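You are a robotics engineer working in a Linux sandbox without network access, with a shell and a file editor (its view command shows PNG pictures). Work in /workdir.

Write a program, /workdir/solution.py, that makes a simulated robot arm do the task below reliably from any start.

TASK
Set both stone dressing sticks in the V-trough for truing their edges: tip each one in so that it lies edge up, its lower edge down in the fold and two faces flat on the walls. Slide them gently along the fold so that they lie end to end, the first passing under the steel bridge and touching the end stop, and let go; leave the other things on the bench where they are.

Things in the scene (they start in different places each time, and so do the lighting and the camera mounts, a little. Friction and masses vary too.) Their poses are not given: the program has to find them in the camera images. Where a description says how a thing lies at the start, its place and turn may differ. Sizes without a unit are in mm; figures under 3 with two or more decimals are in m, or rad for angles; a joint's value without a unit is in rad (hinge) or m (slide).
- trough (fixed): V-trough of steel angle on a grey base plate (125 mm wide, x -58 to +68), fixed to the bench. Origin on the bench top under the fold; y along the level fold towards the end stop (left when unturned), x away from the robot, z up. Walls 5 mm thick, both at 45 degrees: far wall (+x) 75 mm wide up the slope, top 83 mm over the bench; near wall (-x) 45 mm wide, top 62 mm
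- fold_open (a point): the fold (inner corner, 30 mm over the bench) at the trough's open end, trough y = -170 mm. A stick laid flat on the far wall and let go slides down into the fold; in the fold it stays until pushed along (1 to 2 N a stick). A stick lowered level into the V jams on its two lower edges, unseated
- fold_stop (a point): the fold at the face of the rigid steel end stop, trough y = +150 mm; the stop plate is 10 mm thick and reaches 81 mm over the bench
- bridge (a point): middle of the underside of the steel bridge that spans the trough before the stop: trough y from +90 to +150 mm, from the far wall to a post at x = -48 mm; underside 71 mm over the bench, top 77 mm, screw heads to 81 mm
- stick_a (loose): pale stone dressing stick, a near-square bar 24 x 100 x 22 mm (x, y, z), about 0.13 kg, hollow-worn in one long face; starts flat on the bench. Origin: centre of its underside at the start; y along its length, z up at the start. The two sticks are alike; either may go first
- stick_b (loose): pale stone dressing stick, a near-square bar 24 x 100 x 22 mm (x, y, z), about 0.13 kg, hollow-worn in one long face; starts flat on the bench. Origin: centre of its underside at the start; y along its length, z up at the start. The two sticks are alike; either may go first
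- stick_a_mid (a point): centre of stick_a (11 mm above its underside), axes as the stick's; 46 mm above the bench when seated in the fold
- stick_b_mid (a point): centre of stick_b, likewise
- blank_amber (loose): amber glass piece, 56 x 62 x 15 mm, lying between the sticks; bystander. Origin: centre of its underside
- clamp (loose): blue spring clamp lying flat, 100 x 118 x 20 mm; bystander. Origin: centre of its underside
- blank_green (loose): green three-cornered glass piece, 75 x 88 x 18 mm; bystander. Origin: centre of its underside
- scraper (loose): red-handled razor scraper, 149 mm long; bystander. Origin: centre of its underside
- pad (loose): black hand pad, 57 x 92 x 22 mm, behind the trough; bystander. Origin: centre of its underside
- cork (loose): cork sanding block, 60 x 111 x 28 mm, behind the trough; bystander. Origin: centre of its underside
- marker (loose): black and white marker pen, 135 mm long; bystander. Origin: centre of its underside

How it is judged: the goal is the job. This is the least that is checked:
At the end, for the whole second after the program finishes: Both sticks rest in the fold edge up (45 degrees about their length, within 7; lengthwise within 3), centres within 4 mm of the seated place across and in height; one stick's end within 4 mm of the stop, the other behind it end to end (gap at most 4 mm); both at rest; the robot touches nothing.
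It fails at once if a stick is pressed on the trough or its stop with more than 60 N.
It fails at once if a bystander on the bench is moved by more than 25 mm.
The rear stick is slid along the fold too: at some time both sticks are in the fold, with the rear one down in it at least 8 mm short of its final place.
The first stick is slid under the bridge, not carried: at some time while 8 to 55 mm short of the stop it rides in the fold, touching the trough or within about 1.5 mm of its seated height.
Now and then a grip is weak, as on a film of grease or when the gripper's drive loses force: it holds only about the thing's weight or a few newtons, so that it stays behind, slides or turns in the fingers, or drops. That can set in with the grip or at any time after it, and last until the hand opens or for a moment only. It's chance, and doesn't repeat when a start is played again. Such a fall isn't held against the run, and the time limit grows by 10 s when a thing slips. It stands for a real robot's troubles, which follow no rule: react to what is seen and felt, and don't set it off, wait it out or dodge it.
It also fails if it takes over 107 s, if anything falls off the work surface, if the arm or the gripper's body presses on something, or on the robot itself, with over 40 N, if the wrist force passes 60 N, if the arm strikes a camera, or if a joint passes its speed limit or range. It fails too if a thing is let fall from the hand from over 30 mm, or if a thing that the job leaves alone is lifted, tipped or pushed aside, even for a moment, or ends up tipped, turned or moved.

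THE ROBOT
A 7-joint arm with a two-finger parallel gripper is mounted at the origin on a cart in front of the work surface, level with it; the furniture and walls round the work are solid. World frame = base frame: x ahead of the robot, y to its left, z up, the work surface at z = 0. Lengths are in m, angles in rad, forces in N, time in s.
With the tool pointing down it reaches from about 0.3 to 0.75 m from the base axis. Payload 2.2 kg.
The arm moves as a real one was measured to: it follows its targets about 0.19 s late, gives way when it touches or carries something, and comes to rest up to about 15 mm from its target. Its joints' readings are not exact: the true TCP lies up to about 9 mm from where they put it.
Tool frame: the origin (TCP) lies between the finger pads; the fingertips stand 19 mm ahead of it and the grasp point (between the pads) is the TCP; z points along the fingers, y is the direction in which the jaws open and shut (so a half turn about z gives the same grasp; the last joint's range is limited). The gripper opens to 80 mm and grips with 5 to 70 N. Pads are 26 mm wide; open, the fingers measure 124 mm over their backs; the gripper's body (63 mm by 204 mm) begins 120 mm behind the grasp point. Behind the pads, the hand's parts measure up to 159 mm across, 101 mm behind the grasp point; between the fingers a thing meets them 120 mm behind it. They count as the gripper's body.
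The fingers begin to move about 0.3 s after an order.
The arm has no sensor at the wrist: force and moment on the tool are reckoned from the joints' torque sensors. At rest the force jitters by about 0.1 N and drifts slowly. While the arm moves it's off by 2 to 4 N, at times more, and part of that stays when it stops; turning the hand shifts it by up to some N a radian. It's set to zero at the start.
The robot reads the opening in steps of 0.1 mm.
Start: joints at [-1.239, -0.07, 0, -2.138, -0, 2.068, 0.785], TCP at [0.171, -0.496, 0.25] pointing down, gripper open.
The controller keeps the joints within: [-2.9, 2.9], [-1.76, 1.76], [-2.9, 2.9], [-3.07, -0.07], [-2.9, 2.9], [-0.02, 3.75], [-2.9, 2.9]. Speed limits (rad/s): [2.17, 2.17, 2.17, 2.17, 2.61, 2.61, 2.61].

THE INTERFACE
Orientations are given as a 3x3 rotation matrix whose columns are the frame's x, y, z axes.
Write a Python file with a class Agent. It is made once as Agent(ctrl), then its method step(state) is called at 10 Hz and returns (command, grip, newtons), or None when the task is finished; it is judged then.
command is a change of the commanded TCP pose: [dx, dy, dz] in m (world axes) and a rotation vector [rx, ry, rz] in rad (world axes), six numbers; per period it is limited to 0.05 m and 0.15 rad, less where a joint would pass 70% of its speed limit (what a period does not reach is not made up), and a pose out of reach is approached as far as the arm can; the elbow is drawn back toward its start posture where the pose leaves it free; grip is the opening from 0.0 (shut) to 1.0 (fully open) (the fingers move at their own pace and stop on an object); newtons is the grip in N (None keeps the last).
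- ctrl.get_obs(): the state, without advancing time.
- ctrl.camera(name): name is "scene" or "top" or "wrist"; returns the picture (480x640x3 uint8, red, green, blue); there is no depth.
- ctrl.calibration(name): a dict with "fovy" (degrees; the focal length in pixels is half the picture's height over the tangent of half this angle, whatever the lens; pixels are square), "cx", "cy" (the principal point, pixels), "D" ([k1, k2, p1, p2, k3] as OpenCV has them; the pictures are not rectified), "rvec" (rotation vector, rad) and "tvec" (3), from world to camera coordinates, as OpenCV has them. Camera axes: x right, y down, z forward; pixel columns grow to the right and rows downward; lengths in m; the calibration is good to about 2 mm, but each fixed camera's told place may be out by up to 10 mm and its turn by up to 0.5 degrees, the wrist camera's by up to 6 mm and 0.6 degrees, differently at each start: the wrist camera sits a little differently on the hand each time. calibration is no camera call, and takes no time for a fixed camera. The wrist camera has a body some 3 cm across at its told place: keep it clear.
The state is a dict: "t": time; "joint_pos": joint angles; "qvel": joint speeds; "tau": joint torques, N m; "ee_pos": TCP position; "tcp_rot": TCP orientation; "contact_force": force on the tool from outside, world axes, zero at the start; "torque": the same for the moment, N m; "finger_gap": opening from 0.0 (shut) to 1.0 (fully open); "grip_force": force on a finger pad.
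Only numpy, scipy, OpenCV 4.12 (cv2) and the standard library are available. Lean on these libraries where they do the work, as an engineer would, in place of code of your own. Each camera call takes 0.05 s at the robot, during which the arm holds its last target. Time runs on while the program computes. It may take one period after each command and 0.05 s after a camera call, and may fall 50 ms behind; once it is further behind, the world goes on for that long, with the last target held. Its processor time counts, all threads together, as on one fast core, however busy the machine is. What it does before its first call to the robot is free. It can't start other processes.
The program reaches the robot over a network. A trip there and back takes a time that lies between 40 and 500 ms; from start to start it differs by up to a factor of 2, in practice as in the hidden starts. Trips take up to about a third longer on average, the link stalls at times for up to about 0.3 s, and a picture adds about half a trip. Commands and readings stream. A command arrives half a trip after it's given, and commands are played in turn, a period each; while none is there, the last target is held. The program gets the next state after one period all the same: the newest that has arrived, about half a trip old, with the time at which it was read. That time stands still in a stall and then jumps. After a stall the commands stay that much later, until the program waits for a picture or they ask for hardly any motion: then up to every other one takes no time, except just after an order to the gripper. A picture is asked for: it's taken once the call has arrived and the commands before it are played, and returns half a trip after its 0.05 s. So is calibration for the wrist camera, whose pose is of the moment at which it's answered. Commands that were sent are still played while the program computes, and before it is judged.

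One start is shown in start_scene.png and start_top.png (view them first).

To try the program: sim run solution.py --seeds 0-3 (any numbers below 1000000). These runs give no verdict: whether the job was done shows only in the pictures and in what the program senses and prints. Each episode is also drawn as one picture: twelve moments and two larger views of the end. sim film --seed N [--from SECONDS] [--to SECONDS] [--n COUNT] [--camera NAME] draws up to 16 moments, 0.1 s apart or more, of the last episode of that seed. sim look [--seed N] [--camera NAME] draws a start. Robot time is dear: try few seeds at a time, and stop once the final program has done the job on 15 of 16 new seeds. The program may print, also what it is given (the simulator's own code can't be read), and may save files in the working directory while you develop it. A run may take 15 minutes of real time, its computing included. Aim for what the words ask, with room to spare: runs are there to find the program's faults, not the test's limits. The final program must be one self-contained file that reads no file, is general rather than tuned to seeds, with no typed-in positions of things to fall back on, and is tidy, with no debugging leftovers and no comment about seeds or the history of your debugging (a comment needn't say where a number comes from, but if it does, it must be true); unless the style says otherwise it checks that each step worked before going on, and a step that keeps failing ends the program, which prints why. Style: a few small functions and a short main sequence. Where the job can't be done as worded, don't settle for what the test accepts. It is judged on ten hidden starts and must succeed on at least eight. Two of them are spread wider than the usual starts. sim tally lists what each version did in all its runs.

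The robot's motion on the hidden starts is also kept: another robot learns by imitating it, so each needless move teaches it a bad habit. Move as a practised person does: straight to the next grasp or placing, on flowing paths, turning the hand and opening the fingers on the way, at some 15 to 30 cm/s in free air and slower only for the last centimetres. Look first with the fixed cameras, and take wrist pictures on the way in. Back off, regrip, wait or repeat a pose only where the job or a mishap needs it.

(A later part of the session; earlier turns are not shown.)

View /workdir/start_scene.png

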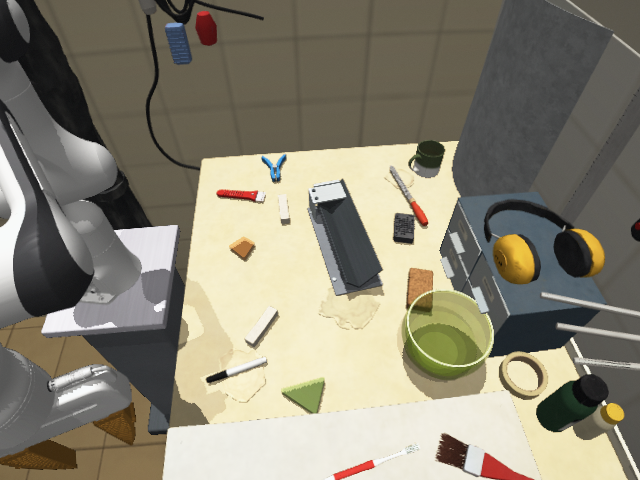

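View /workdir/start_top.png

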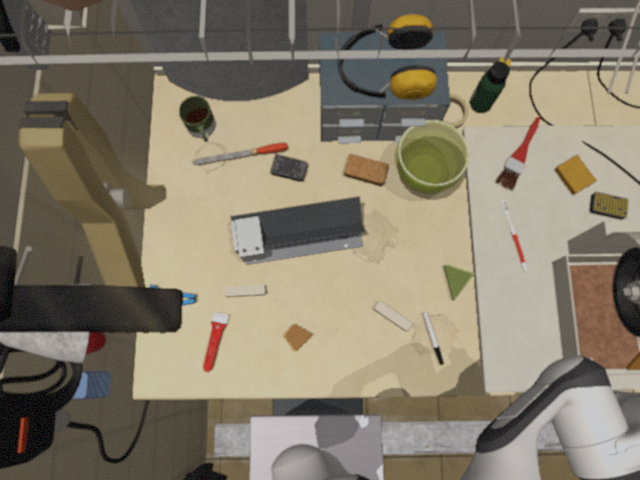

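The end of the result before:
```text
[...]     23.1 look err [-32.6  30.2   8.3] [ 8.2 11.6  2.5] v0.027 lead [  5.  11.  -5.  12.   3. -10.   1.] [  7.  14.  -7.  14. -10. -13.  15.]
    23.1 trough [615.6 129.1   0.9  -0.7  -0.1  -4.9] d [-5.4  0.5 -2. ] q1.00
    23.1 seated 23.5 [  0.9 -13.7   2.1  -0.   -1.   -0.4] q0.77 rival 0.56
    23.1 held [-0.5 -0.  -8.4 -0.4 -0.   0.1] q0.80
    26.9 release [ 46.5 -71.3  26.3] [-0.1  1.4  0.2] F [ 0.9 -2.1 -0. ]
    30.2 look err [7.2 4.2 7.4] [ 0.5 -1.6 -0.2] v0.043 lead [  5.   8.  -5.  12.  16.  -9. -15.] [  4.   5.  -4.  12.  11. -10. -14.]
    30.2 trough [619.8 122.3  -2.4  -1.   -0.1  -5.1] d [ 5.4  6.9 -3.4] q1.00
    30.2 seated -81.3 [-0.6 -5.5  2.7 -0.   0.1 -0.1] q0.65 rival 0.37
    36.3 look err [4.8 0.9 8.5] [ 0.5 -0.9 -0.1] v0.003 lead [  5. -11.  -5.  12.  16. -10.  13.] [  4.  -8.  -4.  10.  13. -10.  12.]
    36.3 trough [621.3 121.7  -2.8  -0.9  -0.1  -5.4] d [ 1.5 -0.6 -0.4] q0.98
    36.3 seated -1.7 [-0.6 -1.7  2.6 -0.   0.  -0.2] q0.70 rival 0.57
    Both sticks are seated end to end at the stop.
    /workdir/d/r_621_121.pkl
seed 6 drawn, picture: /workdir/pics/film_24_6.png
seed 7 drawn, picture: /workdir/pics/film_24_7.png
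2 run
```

```bash
cd /workdir && export OMP_NUM_THREADS=1; cat t9.py; python3 t9.py d/r_683_0.pkl 62 104; python3 t9.py d/r_621_121.pkl 175 215;  sim film --seed 6 --from 13.4 --to 14.9 --n 16 --camera wrist; sim film --seed 7 --from 13.2 --to 14.7 --n 16 --camera wrist
```

```text
from dbg import *
import solution as S,sys
R=pickle.load(open(sys.argv[1],'rb'));L=R['log']
for i in range(int(sys.argv[2]),int(sys.argv[3])):
    s,g,q,o,tr,r,lead=L[i];print(i,'%.2f'%s['t'],q+lead,s['joint_pos'],np.linalg.norm(r[0][3:]).round(3),np.degrees(np.linalg.norm(S.change(g,S.kinematics(q)[0])[3:])).round(1))
62 8.69 [-0.18 -0.03  0.13 -2.65  0.24  3.15 -0.42] [-0.48 -0.14  0.12 -2.63  0.15  2.69  0.24] 0.144 0.5
63 8.74 [-0.16  0.01  0.14 -2.63  0.21  3.22 -0.47] [-0.46 -0.15  0.12 -2.63  0.16  2.71  0.19] 0.109 0.3
64 8.84 [-0.14  0.05  0.14 -2.62  0.16  3.29 -0.51] [-0.42 -0.15  0.12 -2.65  0.2   2.76  0.09] 0.108 0.1
65 8.97 [-0.11  0.1   0.12 -2.59  0.13  3.36 -0.56] [-0.36 -0.15  0.12 -2.66  0.23  2.82 -0.03] 0.104 0.9
66 9.07 [-0.05  0.15  0.09 -2.57  0.16  3.42 -0.65] [-0.32 -0.14  0.11 -2.67  0.26  2.88 -0.12] 0.078 1.4
67 9.14 [ 0.04  0.2   0.03 -2.53  0.22  3.47 -0.74] [-0.28 -0.12  0.11 -2.67  0.28  2.93 -0.2 ] 0.086 1.3
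68 9.24 [ 0.12  0.25 -0.02 -2.5   0.27  3.51 -0.83] [-0.23 -0.11  0.1  -2.67  0.31  3.   -0.3 ] 0.076 0.9
69 9.35 [ 0.18  0.29 -0.05 -2.47  0.29  3.55 -0.88] [-0.18 -0.08  0.1  -2.66  0.35  3.07 -0.41] 0.057 0.5
70 9.45 [ 0.21  0.33 -0.07 -2.44  0.3   3.57 -0.9 ] [-0.13 -0.05  0.1  -2.65  0.42  3.13 -0.55] 0.032 0.2
71 9.56 [ 0.22  0.35 -0.08 -2.43  0.29  3.58 -0.91] [-0.11 -0.02  0.13 -2.62  0.57  3.17 -0.73] 0.018 0.0
72 9.66 [ 0.22  0.36 -0.08 -2.42  0.27  3.58 -0.89] [-0.13  0.01  0.2  -2.59  0.72  3.2  -0.91] 0.008 0.0
73 9.76 [ 0.22  0.36 -0.08 -2.42  0.26  3.58 -0.87] [-0.21  0.04  0.32 -2.56  0.87  3.24 -1.08] 0.007 0.0
74 9.86 [ 0.23  0.36 -0.09 -2.42  0.25  3.58 -0.86] [-0.31  0.07  0.45 -2.53  0.96  3.28 -1.22] 0.003 0.0
75 9.96 [ 0.23  0.36 -0.09 -2.42  0.25  3.58 -0.86] [-0.4   0.11  0.55 -2.5   0.98  3.33 -1.29] 0.001 0.0
76 10.10 [ 0.23  0.36 -0.1  -2.42  0.25  3.58 -0.86] [-0.41  0.18  0.59 -2.47  0.95  3.41 -1.34] 0.001 0.0
77 10.20 [-0.21  0.31  0.39 -2.42  0.7   3.51 -1.19] [-0.39  0.22  0.58 -2.45  0.91  3.46 -1.34] 0.009 0.0
78 10.98 [-0.18  0.33  0.37 -2.4   0.67  3.52 -1.18] [-0.23  0.3   0.42 -2.42  0.73  3.5  -1.22] 0.027 0.1
79 11.08 [-0.14  0.36  0.33 -2.38  0.64  3.54 -1.2 ] [-0.23  0.3   0.41 -2.42  0.73  3.5  -1.22] 0.048 0.1
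80 11.19 [-0.1   0.39  0.3  -2.35  0.62  3.56 -1.22] [-0.23  0.3   0.41 -2.42  0.73  3.5  -1.22] 0.054 0.2
81 11.29 [-0.06  0.42  0.27 -2.33  0.61  3.58 -1.23] [-0.23  0.3   0.41 -2.42  0.73  3.5  -1.22] 0.035 0.2
82 11.42 [-0.02  0.45  0.23 -2.3   0.59  3.6  -1.23] [-0.23  0.3   0.41 -2.42  0.73  3.5  -1.22] 0.031 0.1
83 11.47 [ 0.01  0.48  0.2  -2.28  0.58  3.6  -1.22] [-0.23  0.3   0.41 -2.42  0.73  3.5  -1.22] 0.011 0.1
84 11.57 [ 0.03  0.49  0.18 -2.27  0.56  3.61 -1.19] [-0.22  0.3   0.4  -2.42  0.72  3.5  -1.21] 0.011 0.0
85 11.70 [ 0.05  0.5   0.16 -2.26  0.55  3.61 -1.18] [-0.2   0.3   0.37 -2.42  0.69  3.5  -1.19] 0.006 0.0
86 11.80 [ 0.07  0.51  0.14 -2.26  0.53  3.61 -1.16] [-0.17  0.31  0.35 -2.42  0.67  3.51 -1.19] 0.004 0.0
87 11.93 [ 0.08  0.51  0.13 -2.26  0.52  3.61 -1.15] [-0.12  0.33  0.31 -2.41  0.63  3.53 -1.19] 0.003 0.0
88 12.03 [ 0.09  0.52  0.11 -2.25  0.51  3.61 -1.13] [-0.08  0.36  0.27 -2.39  0.61  3.54 -1.19] 0.003 0.0
89 12.07 [ 0.1   0.53  0.1  -2.25  0.49  3.61 -1.12] [-0.05  0.38  0.25 -2.37  0.6   3.55 -1.19] 0.002 0.0
90 12.18 [ 0.11  0.53  0.08 -2.24  0.48  3.61 -1.11] [-0.02  0.41  0.22 -2.35  0.59  3.57 -1.19] 0.001 0.0
91 12.22 [ 0.12  0.54  0.07 -2.24  0.47  3.61 -1.09] [ 0.    0.42  0.21 -2.34  0.58  3.57 -1.19] 0.001 0.0
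92 12.39 [ 0.13  0.54  0.06 -2.24  0.45  3.61 -1.08] [ 0.04  0.46  0.17 -2.31  0.56  3.58 -1.18] 0.002 0.0
93 12.49 [ 0.14  0.54  0.05 -2.25  0.44  3.61 -1.06] [ 0.05  0.47  0.15 -2.3   0.55  3.59 -1.17] 0.005 0.0
94 12.62 [ 0.15  0.54  0.04 -2.25  0.43  3.6  -1.05] [ 0.07  0.48  0.13 -2.29  0.53  3.59 -1.15] 0.007 0.0
95 12.72 [ 0.16  0.54  0.03 -2.26  0.42  3.6  -1.04] [ 0.09  0.49  0.11 -2.29  0.52  3.59 -1.13] 0.007 0.0
96 12.82 [ 0.16  0.54  0.02 -2.26  0.41  3.59 -1.03] [ 0.1   0.49  0.1  -2.29  0.5   3.59 -1.12] 0.006 0.0
97 12.92 [ 0.17  0.54  0.01 -2.27  0.4   3.59 -1.02] [ 0.11  0.5   0.08 -2.28  0.49  3.59 -1.1 ] 0.006 0.0
98 13.03 [ 0.18  0.53 -0.   -2.27  0.4   3.58 -1.01] [ 0.12  0.5   0.07 -2.28  0.47  3.59 -1.09] 0.003 0.0
99 13.12 [ 0.19  0.48 -0.01 -2.32  0.39  3.61 -1.  ] [ 0.13  0.51  0.06 -2.28  0.46  3.59 -1.07] 0.031 0.0
100 13.12 [ 0.21  0.42 -0.02 -2.38  0.42  3.61 -0.99] [ 0.13  0.51  0.06 -2.28  0.46  3.59 -1.07] 0.019 0.0
101 13.20 [ 0.23  0.37 -0.03 -2.42  0.45  3.59 -1.01] [ 0.14  0.51  0.05 -2.28  0.45  3.59 -1.06] 0.02 0.1
102 13.38 [ 0.26  0.33 -0.05 -2.45  0.46  3.57 -1.04] [ 0.16  0.51  0.03 -2.28  0.44  3.59 -1.04] 0.019 0.1
103 13.53 [ 0.28  0.29 -0.07 -2.48  0.48  3.56 -1.05] [ 0.17  0.51  0.01 -2.28  0.42  3.59 -1.03] 0.001 0.2
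175 21.48 [ 0.33  0.06 -0.18 -2.7   0.16  3.43 -0.73] [ 0.33 -0.06 -0.2  -2.58  0.1   2.9  -0.62] 0.046 5.9
176 21.59 [ 0.39  0.1  -0.19 -2.67  0.3   3.51 -0.82] [ 0.31 -0.05 -0.19 -2.61  0.07  2.98 -0.62] 0.069 6.2
177 21.68 [ 0.46  0.17 -0.21 -2.64  0.43  3.6  -0.91] [ 0.29 -0.05 -0.17 -2.64  0.03  3.04 -0.59] 0.064 4.1
178 21.77 [ 0.53  0.25 -0.23 -2.61  0.56  3.66 -0.98] [ 0.27 -0.04 -0.16 -2.66 -0.04  3.1  -0.55] 0.067 0.7
179 21.88 [ 0.54  0.26 -0.24 -2.59  0.58  3.64 -1.  ] [ 0.2  -0.03 -0.11 -2.67 -0.16  3.15 -0.46] 0.021 0.2
180 21.98 [ 0.55  0.26 -0.25 -2.59  0.58  3.63 -1.  ] [ 0.11 -0.02 -0.06 -2.67 -0.32  3.19 -0.33] 0.006 0.0
181 22.02 [ 0.55  0.27 -0.25 -2.59  0.57  3.63 -0.98] [ 0.08 -0.02 -0.05 -2.67 -0.41  3.21 -0.26] 0.004 0.0
182 22.16 [ 0.55  0.27 -0.25 -2.59  0.56  3.63 -0.98] [ 0.04 -0.01 -0.05 -2.65 -0.65  3.23 -0.06] 0.003 0.0
183 22.29 [ 0.55  0.27 -0.25 -2.59  0.56  3.63 -0.97] [ 0.03 -0.   -0.06 -2.61 -0.89  3.23  0.17] 0.002 0.0
184 22.35 [ 0.56  0.27 -0.26 -2.59  0.55  3.63 -0.96] [ 0.03  0.01 -0.07 -2.59 -1.    3.23  0.27] 0.002 0.0
185 22.48 [ 0.07  0.08 -0.09 -2.52 -1.11  3.2   0.41] [ 0.05  0.02 -0.08 -2.55 -1.13  3.22  0.4 ] 0.003 0.0
186 23.24 [ 0.07  0.08 -0.09 -2.51 -1.08  3.2   0.38] [ 0.07  0.06 -0.08 -2.53 -1.1   3.21  0.41] 0.002 0.3
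187 23.32 [ 0.07  0.09 -0.09 -2.51 -1.06  3.19  0.37] [ 0.07  0.06 -0.08 -2.53 -1.1   3.21  0.41] 0.007 0.5
188 23.43 [ 0.07  0.1  -0.09 -2.5  -1.04  3.19  0.35] [ 0.07  0.06 -0.08 -2.53 -1.1   3.21  0.41] 0.007 0.5
189 23.45 [ 0.07  0.1  -0.08 -2.5  -1.01  3.18  0.34] [ 0.07  0.06 -0.08 -2.53 -1.1   3.21  0.41] 0.008 0.5
190 23.55 [ 0.08  0.11 -0.09 -2.49 -1.    3.17  0.33] [ 0.07  0.06 -0.08 -2.53 -1.1   3.21  0.41] 0.013 0.3
191 23.76 [ 0.09  0.12 -0.1  -2.48 -1.    3.16  0.33] [ 0.07  0.06 -0.09 -2.53 -1.09  3.21  0.4 ] 0.014 0.0
192 23.86 [ 0.1   0.13 -0.11 -2.47 -1.04  3.15  0.37] [ 0.07  0.06 -0.09 -2.53 -1.08  3.21  0.39] 0.01 0.4
193 23.96 [ 0.11  0.14 -0.13 -2.45 -1.07  3.14  0.4 ] [ 0.07  0.07 -0.09 -2.53 -1.06  3.21  0.38] 0.011 0.7
194 24.03 [ 0.14  0.15 -0.16 -2.44 -1.12  3.13  0.45] [ 0.07  0.07 -0.09 -2.53 -1.05  3.21  0.36] 0.012 1.0
195 24.13 [ 0.16  0.16 -0.19 -2.42 -1.19  3.13  0.52] [ 0.07  0.08 -0.09 -2.52 -1.03  3.21  0.35] 0.013 1.3
196 24.23 [ 0.19  0.18 -0.22 -2.4  -1.28  3.13  0.61] [ 0.07  0.08 -0.09 -2.52 -1.01  3.2   0.33] 0.015 1.6
197 24.35 [ 0.22  0.19 -0.25 -2.37 -1.38  3.12  0.71] [ 0.08  0.09 -0.09 -2.51 -1.    3.19  0.33] 0.017 1.8
198 24.42 [ 0.23  0.21 -0.27 -2.35 -1.5   3.12  0.83] [ 0.08  0.1  -0.1  -2.5  -1.    3.18  0.33] 0.019 2.0
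199 24.52 [ 0.24  0.22 -0.27 -2.32 -1.63  3.11  0.96] [ 0.1   0.11 -0.11 -2.49 -1.    3.17  0.33] 0.021 2.1
200 24.55 [ 0.22  0.24 -0.25 -2.29 -1.77  3.1   1.1 ] [ 0.11  0.11 -0.12 -2.49 -1.    3.17  0.33] 0.021 2.3
201 24.65 [ 0.2   0.25 -0.22 -2.26 -1.9   3.08  1.23] [ 0.13  0.12 -0.14 -2.48 -1.03  3.16  0.35] 0.023 2.4
202 24.84 [ 0.16  0.26 -0.17 -2.24 -2.04  3.06  1.36] [ 0.18  0.14 -0.2  -2.45 -1.15  3.16  0.47] 0.025 2.4
203 24.94 [ 0.11  0.27 -0.11 -2.23 -2.17  3.03  1.49] [ 0.2   0.15 -0.23 -2.43 -1.24  3.15  0.56] 0.027 2.3
204 25.03 [ 0.05  0.29 -0.03 -2.22 -2.31  3.    1.61] [ 0.23  0.17 -0.26 -2.4  -1.34  3.15  0.65] 0.03 1.8
205 25.15 [-0.02  0.3   0.04 -2.21 -2.42  2.97  1.71] [ 0.25  0.18 -0.29 -2.37 -1.49  3.14  0.8 ] 0.029 0.9
206 25.23 [-0.06  0.31  0.09 -2.21 -2.48  2.96  1.76] [ 0.26  0.2  -0.3  -2.35 -1.59  3.14  0.9 ] 0.016 0.5
207 25.32 [-0.1   0.31  0.13 -2.21 -2.51  2.94  1.78] [ 0.26  0.21 -0.29 -2.32 -1.73  3.13  1.04] 0.01 0.3
208 25.43 [-0.13  0.32  0.16 -2.21 -2.54  2.93  1.8 ] [ 0.25  0.22 -0.27 -2.29 -1.87  3.11  1.19] 0.007 0.2
209 25.55 [-0.16  0.33  0.19 -2.2  -2.55  2.92  1.8 ] [ 0.2   0.24 -0.21 -2.27 -2.05  3.08  1.36] 0.005 0.1
210 25.64 [-0.19  0.34  0.21 -2.2  -2.56  2.91  1.8 ] [ 0.15  0.25 -0.15 -2.25 -2.17  3.05  1.48] 0.003 0.1
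211 25.74 [-0.21  0.34  0.23 -2.2  -2.56  2.91  1.78] [ 0.09  0.27 -0.07 -2.24 -2.3   3.02  1.6 ] 0.015 0.0
212 25.85 [-0.23  0.35  0.25 -2.2  -2.55  2.9   1.76] [ 0.02  0.28  0.01 -2.23 -2.41  2.99  1.69] 0.007 0.0
213 25.95 [-0.24  0.35  0.27 -2.21 -2.53  2.9   1.75] [-0.04  0.29  0.07 -2.22 -2.47  2.97  1.74] 0.014 0.0
214 26.05 [-0.26  0.35  0.29 -2.21 -2.52  2.9   1.74] [-0.09  0.3   0.12 -2.22 -2.5   2.96  1.76] 0.013 0.0
picture: /workdir/pics/part_1_6.png
picture: /workdir/pics/part_2_7.png
```

```bash
cd /workdir && cat emu.py iksim.py dbg.py
```

View /workdir/pics/part_1_6.png

View /workdir/pics/part_2_7.png

```text
import iksim,numpy as np,solution as S,time,sys
from solution import *
np.set_printoptions(precision=2,suppress=True,linewidth=200)
W=np.array([0,.06,.06,.06,.06,.06,0])
class C:
    def get_obs(s): return dict(joint_pos=iksim.Q0.copy(),ee_pos=kinematics(iksim.Q0)[0][:3,3],tcp_rot=kinematics(iksim.Q0)[0][:3,:3])
    def calibration(s,n): return None
def run(rng,lam,verb=False):
    a=Agent(C());r=a.robot;q=[iksim.Q0.copy()];log=[];T=[];E=[]
    a.trough=tr=frame((rng.uniform(.56,.70),rng.uniform(-.09,.15),0),(0,0,rng.uniform(-.33,.28)))
    def go(path,*k):
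        n=0;P=[]
        for c,_,_ in r.move(path,*k):
            q[0],s=iksim.ikstep(q[0],c,W,lam);n+=1;H=kinematics(q[0])[0];P.append(H)
            log.append((max(s,np.linalg.norm(c[3:])/.15),*q[0],np.linalg.norm(c[:3])*10))
        T.append(n);e=change(kinematics(r.q+r.lead)[0],kinematics(q[0])[0]);return P
    def sync():
        for c,_,_ in r.wait(2): q[0],s=iksim.ikstep(q[0],c,W,lam)
        E.append(change(r.goal,kinematics(q[0]-r.lead)[0]));r.q=q[0]-r.lead;r.goal=kinematics(r.q)[0]
    mc=9
    for k,slot in enumerate(SLOTS):
        st=frame((rng.uniform(.34,tr[0,3]-.15),rng.uniform(-.27,-.02) if k==0 else rng.uniform(.05,.27),.011),(0,0,rng.uniform(0,3.14)))
        g=a.grasp_pose(st);h=g@frame((-.012,0,-.065));go(a.clear_of_trough()+[raised(h,.05),h]);sync()
        go([raised(g,.04),g],NEAR,SLIDE)
        lay=tr@WALL@frame((LAY_X,slot,.011))@inv(UPRIGHT@frame((0,0,-GRIP_HEIGHT)));h=frame((-0.02, 0, 0.05))@lay
        P=go([raised(r.goal,.112),frame((-0.02, 0, 0.035))@h,h]);sync()
        for H in P:
            pts=apply(inv(tr)@H@UPRIGHT@frame((0,0,-GRIP_HEIGHT)),np.concatenate([STICK_CORNERS*[1,f,1] for f in(1,.5,0)]))
            for x,y,z in pts:
                if x>-.06 and .08<y<.17: mc=min(mc,z-.081)
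                elif -.045<x<-.025 and abs(y)<.18: mc=min(mc,z-.062)
        if verb: print(np.array([np.r_[H[:3,3]*1e3] for H in P]).round(0).T)
        go([frame((-0.01, 0, 0.028)) @ lay,backed(lay,-.001)],NEAR,CREEP);go([backed(r.goal, 0.04), raised(backed(r.goal, 0.045), 0.025)],NEAR);sync()
    s=SLOTS[1];go([a.pusher(s-.005,.07),a.pusher(s-.014,.05),a.pusher(s-.014)],FAST,SLIDE);sync();go([a.pusher(.008)],SLIDE,CREEP)
    L=np.array(log);E=np.array(E);return L,T,mc,tr,np.linalg.norm(E[:,:3],axis=1).max()*1e3,np.degrees(np.linalg.norm(E[:,3:],axis=1).max())

def trial(a):
    global W
    S.DAMP,S.SW1,S.SW2,lam,w=a;W=np.array(w);o=[]
    for i in range(30):
        L,T,mc,tr,ep,er=run(np.random.default_rng(i),lam);o.append(((L[:,0]-1).clip(0).sum(),ep,er,-mc*1e3,np.abs(L[:,5]).max(),np.abs(L[:,3]).max()))
    o=np.array(o);return a[:4],w[1],'mean',o.mean(0),'max',o.max(0)
if __name__=='__main__':
    from multiprocessing import Pool
    A=[(d,a,b,.01,w) for d in(.25,) for a,b in((0,0),(0,.2),(.6,.3),(1,.2),(1,.45)) for w in([0,.06,.06,.06,.06,.06,0],[0,.13,.05,.3,.058,.06,0])]
    for r in Pool(4).imap(trial,A): print(*r)
from common import *
L=.2933
Q0=np.array([-1.239,-.07,0,-2.138,0,2.068,.785]);VM=np.array([2.17]*4+[2.61]*3)*.07
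LO=np.array([-2.9,-1.76,-2.9,-3.07,-2.9,-.02,-2.9]);HI=np.array([2.9,1.76,2.9,-.07,2.9,3.75,2.9])
def ikstep(q,c,W,lam=.01,it=3):
    p,R,J=fk(q,L);c=c.copy();n=np.linalg.norm(c[3:]);c[3:]*=min(1,.15/max(n,1e-9))
    pt=p+c[:3];Rt=Ro.from_rotvec(c[3:]).as_matrix()@R;q1=q.copy()
    for k in range(it):
        p,R,J=fk(q1,L);e=np.r_[pt-p,Ro.from_matrix(Rt@R.T).as_rotvec()]
        q1=q1+J.T@np.linalg.solve(J@J.T+lam**2*np.eye(6),e)
        if k==0:
            n=np.linalg.svd(J)[2][-1];q1+=n*(n@(W*(Q0-q1)))
        q1=np.clip(q1,LO,HI)
    d=q1-q;s=max(1,np.abs(d/VM).max());return q+d/s,s
def replay(log,W):
    q=log[0][0]['joint_pos'].copy();p,R=log[0][0]['ee_pos'],log[0][0]['tcp_rot'];o=[]
    for s,p1,R1,g in log:
        q,_=ikstep(q,np.r_[p1-p,Ro.from_matrix(R1@R.T).as_rotvec()],W);p,R=p1,R1;o.append(q)
    return np.array(o)
if __name__=='__main__':
  from scipy.optimize import least_squares
  np.set_printoptions(precision=3,suppress=True,linewidth=200)
  logs=[pickle.load(open('d/e_%s.pkl'%f,'rb'))[0] for f in('611','652')]
  idx=np.r_[28:42,56:200:4,278:292,306:340:2,390]
  def res(W): return np.concatenate([(replay(l,W)[idx-3]-np.array([l[i][0]['joint_pos'] for i in idx])).ravel() for l in logs])
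  r=least_squares(res,np.array([0,.06,.06,.06,.06,.06,0.]),diff_step=None,x_scale=.05,max_nfev=12,loss='soft_l1',f_scale=.03);print(r.x,np.abs(r.fun).mean())
  for l in logs:
    o=replay(l,r.x)
    for i in list(range(28,100,12))+list(range(278,390,12)): print(i,o[i-3],l[i][0]['joint_pos']-o[i-3])
from common import *
from vis import *
np.set_printoptions(precision=2,suppress=True,linewidth=200)
def tcp(s):
    T=np.eye(4);T[:3,:3]=s['tcp_rot'];T[:3,3]=s['ee_pos'];return T
def six(T): return np.r_[T[:3,3]*1e3,np.degrees(Rotation.from_matrix(T[:3,:3]).as_rotvec())]
def draw(im,v,o,pose,col=(255,0,0),k=1):
    for p in o.in_view(v,pose)[0]:
        if np.abs(p).max()<2000: cv2.circle(im,tuple(((p+.5)*k*8-4).round().astype(int)),8,col,-1,cv2.LINE_AA,3)
def tile(ims,n,f):
    ims=ims+[ims[0]*0]*(-len(ims)%n)
    cv2.imwrite(f,np.vstack([np.hstack(ims[i:i+n]) for i in range(0,len(ims),n)])[...,::-1])
```

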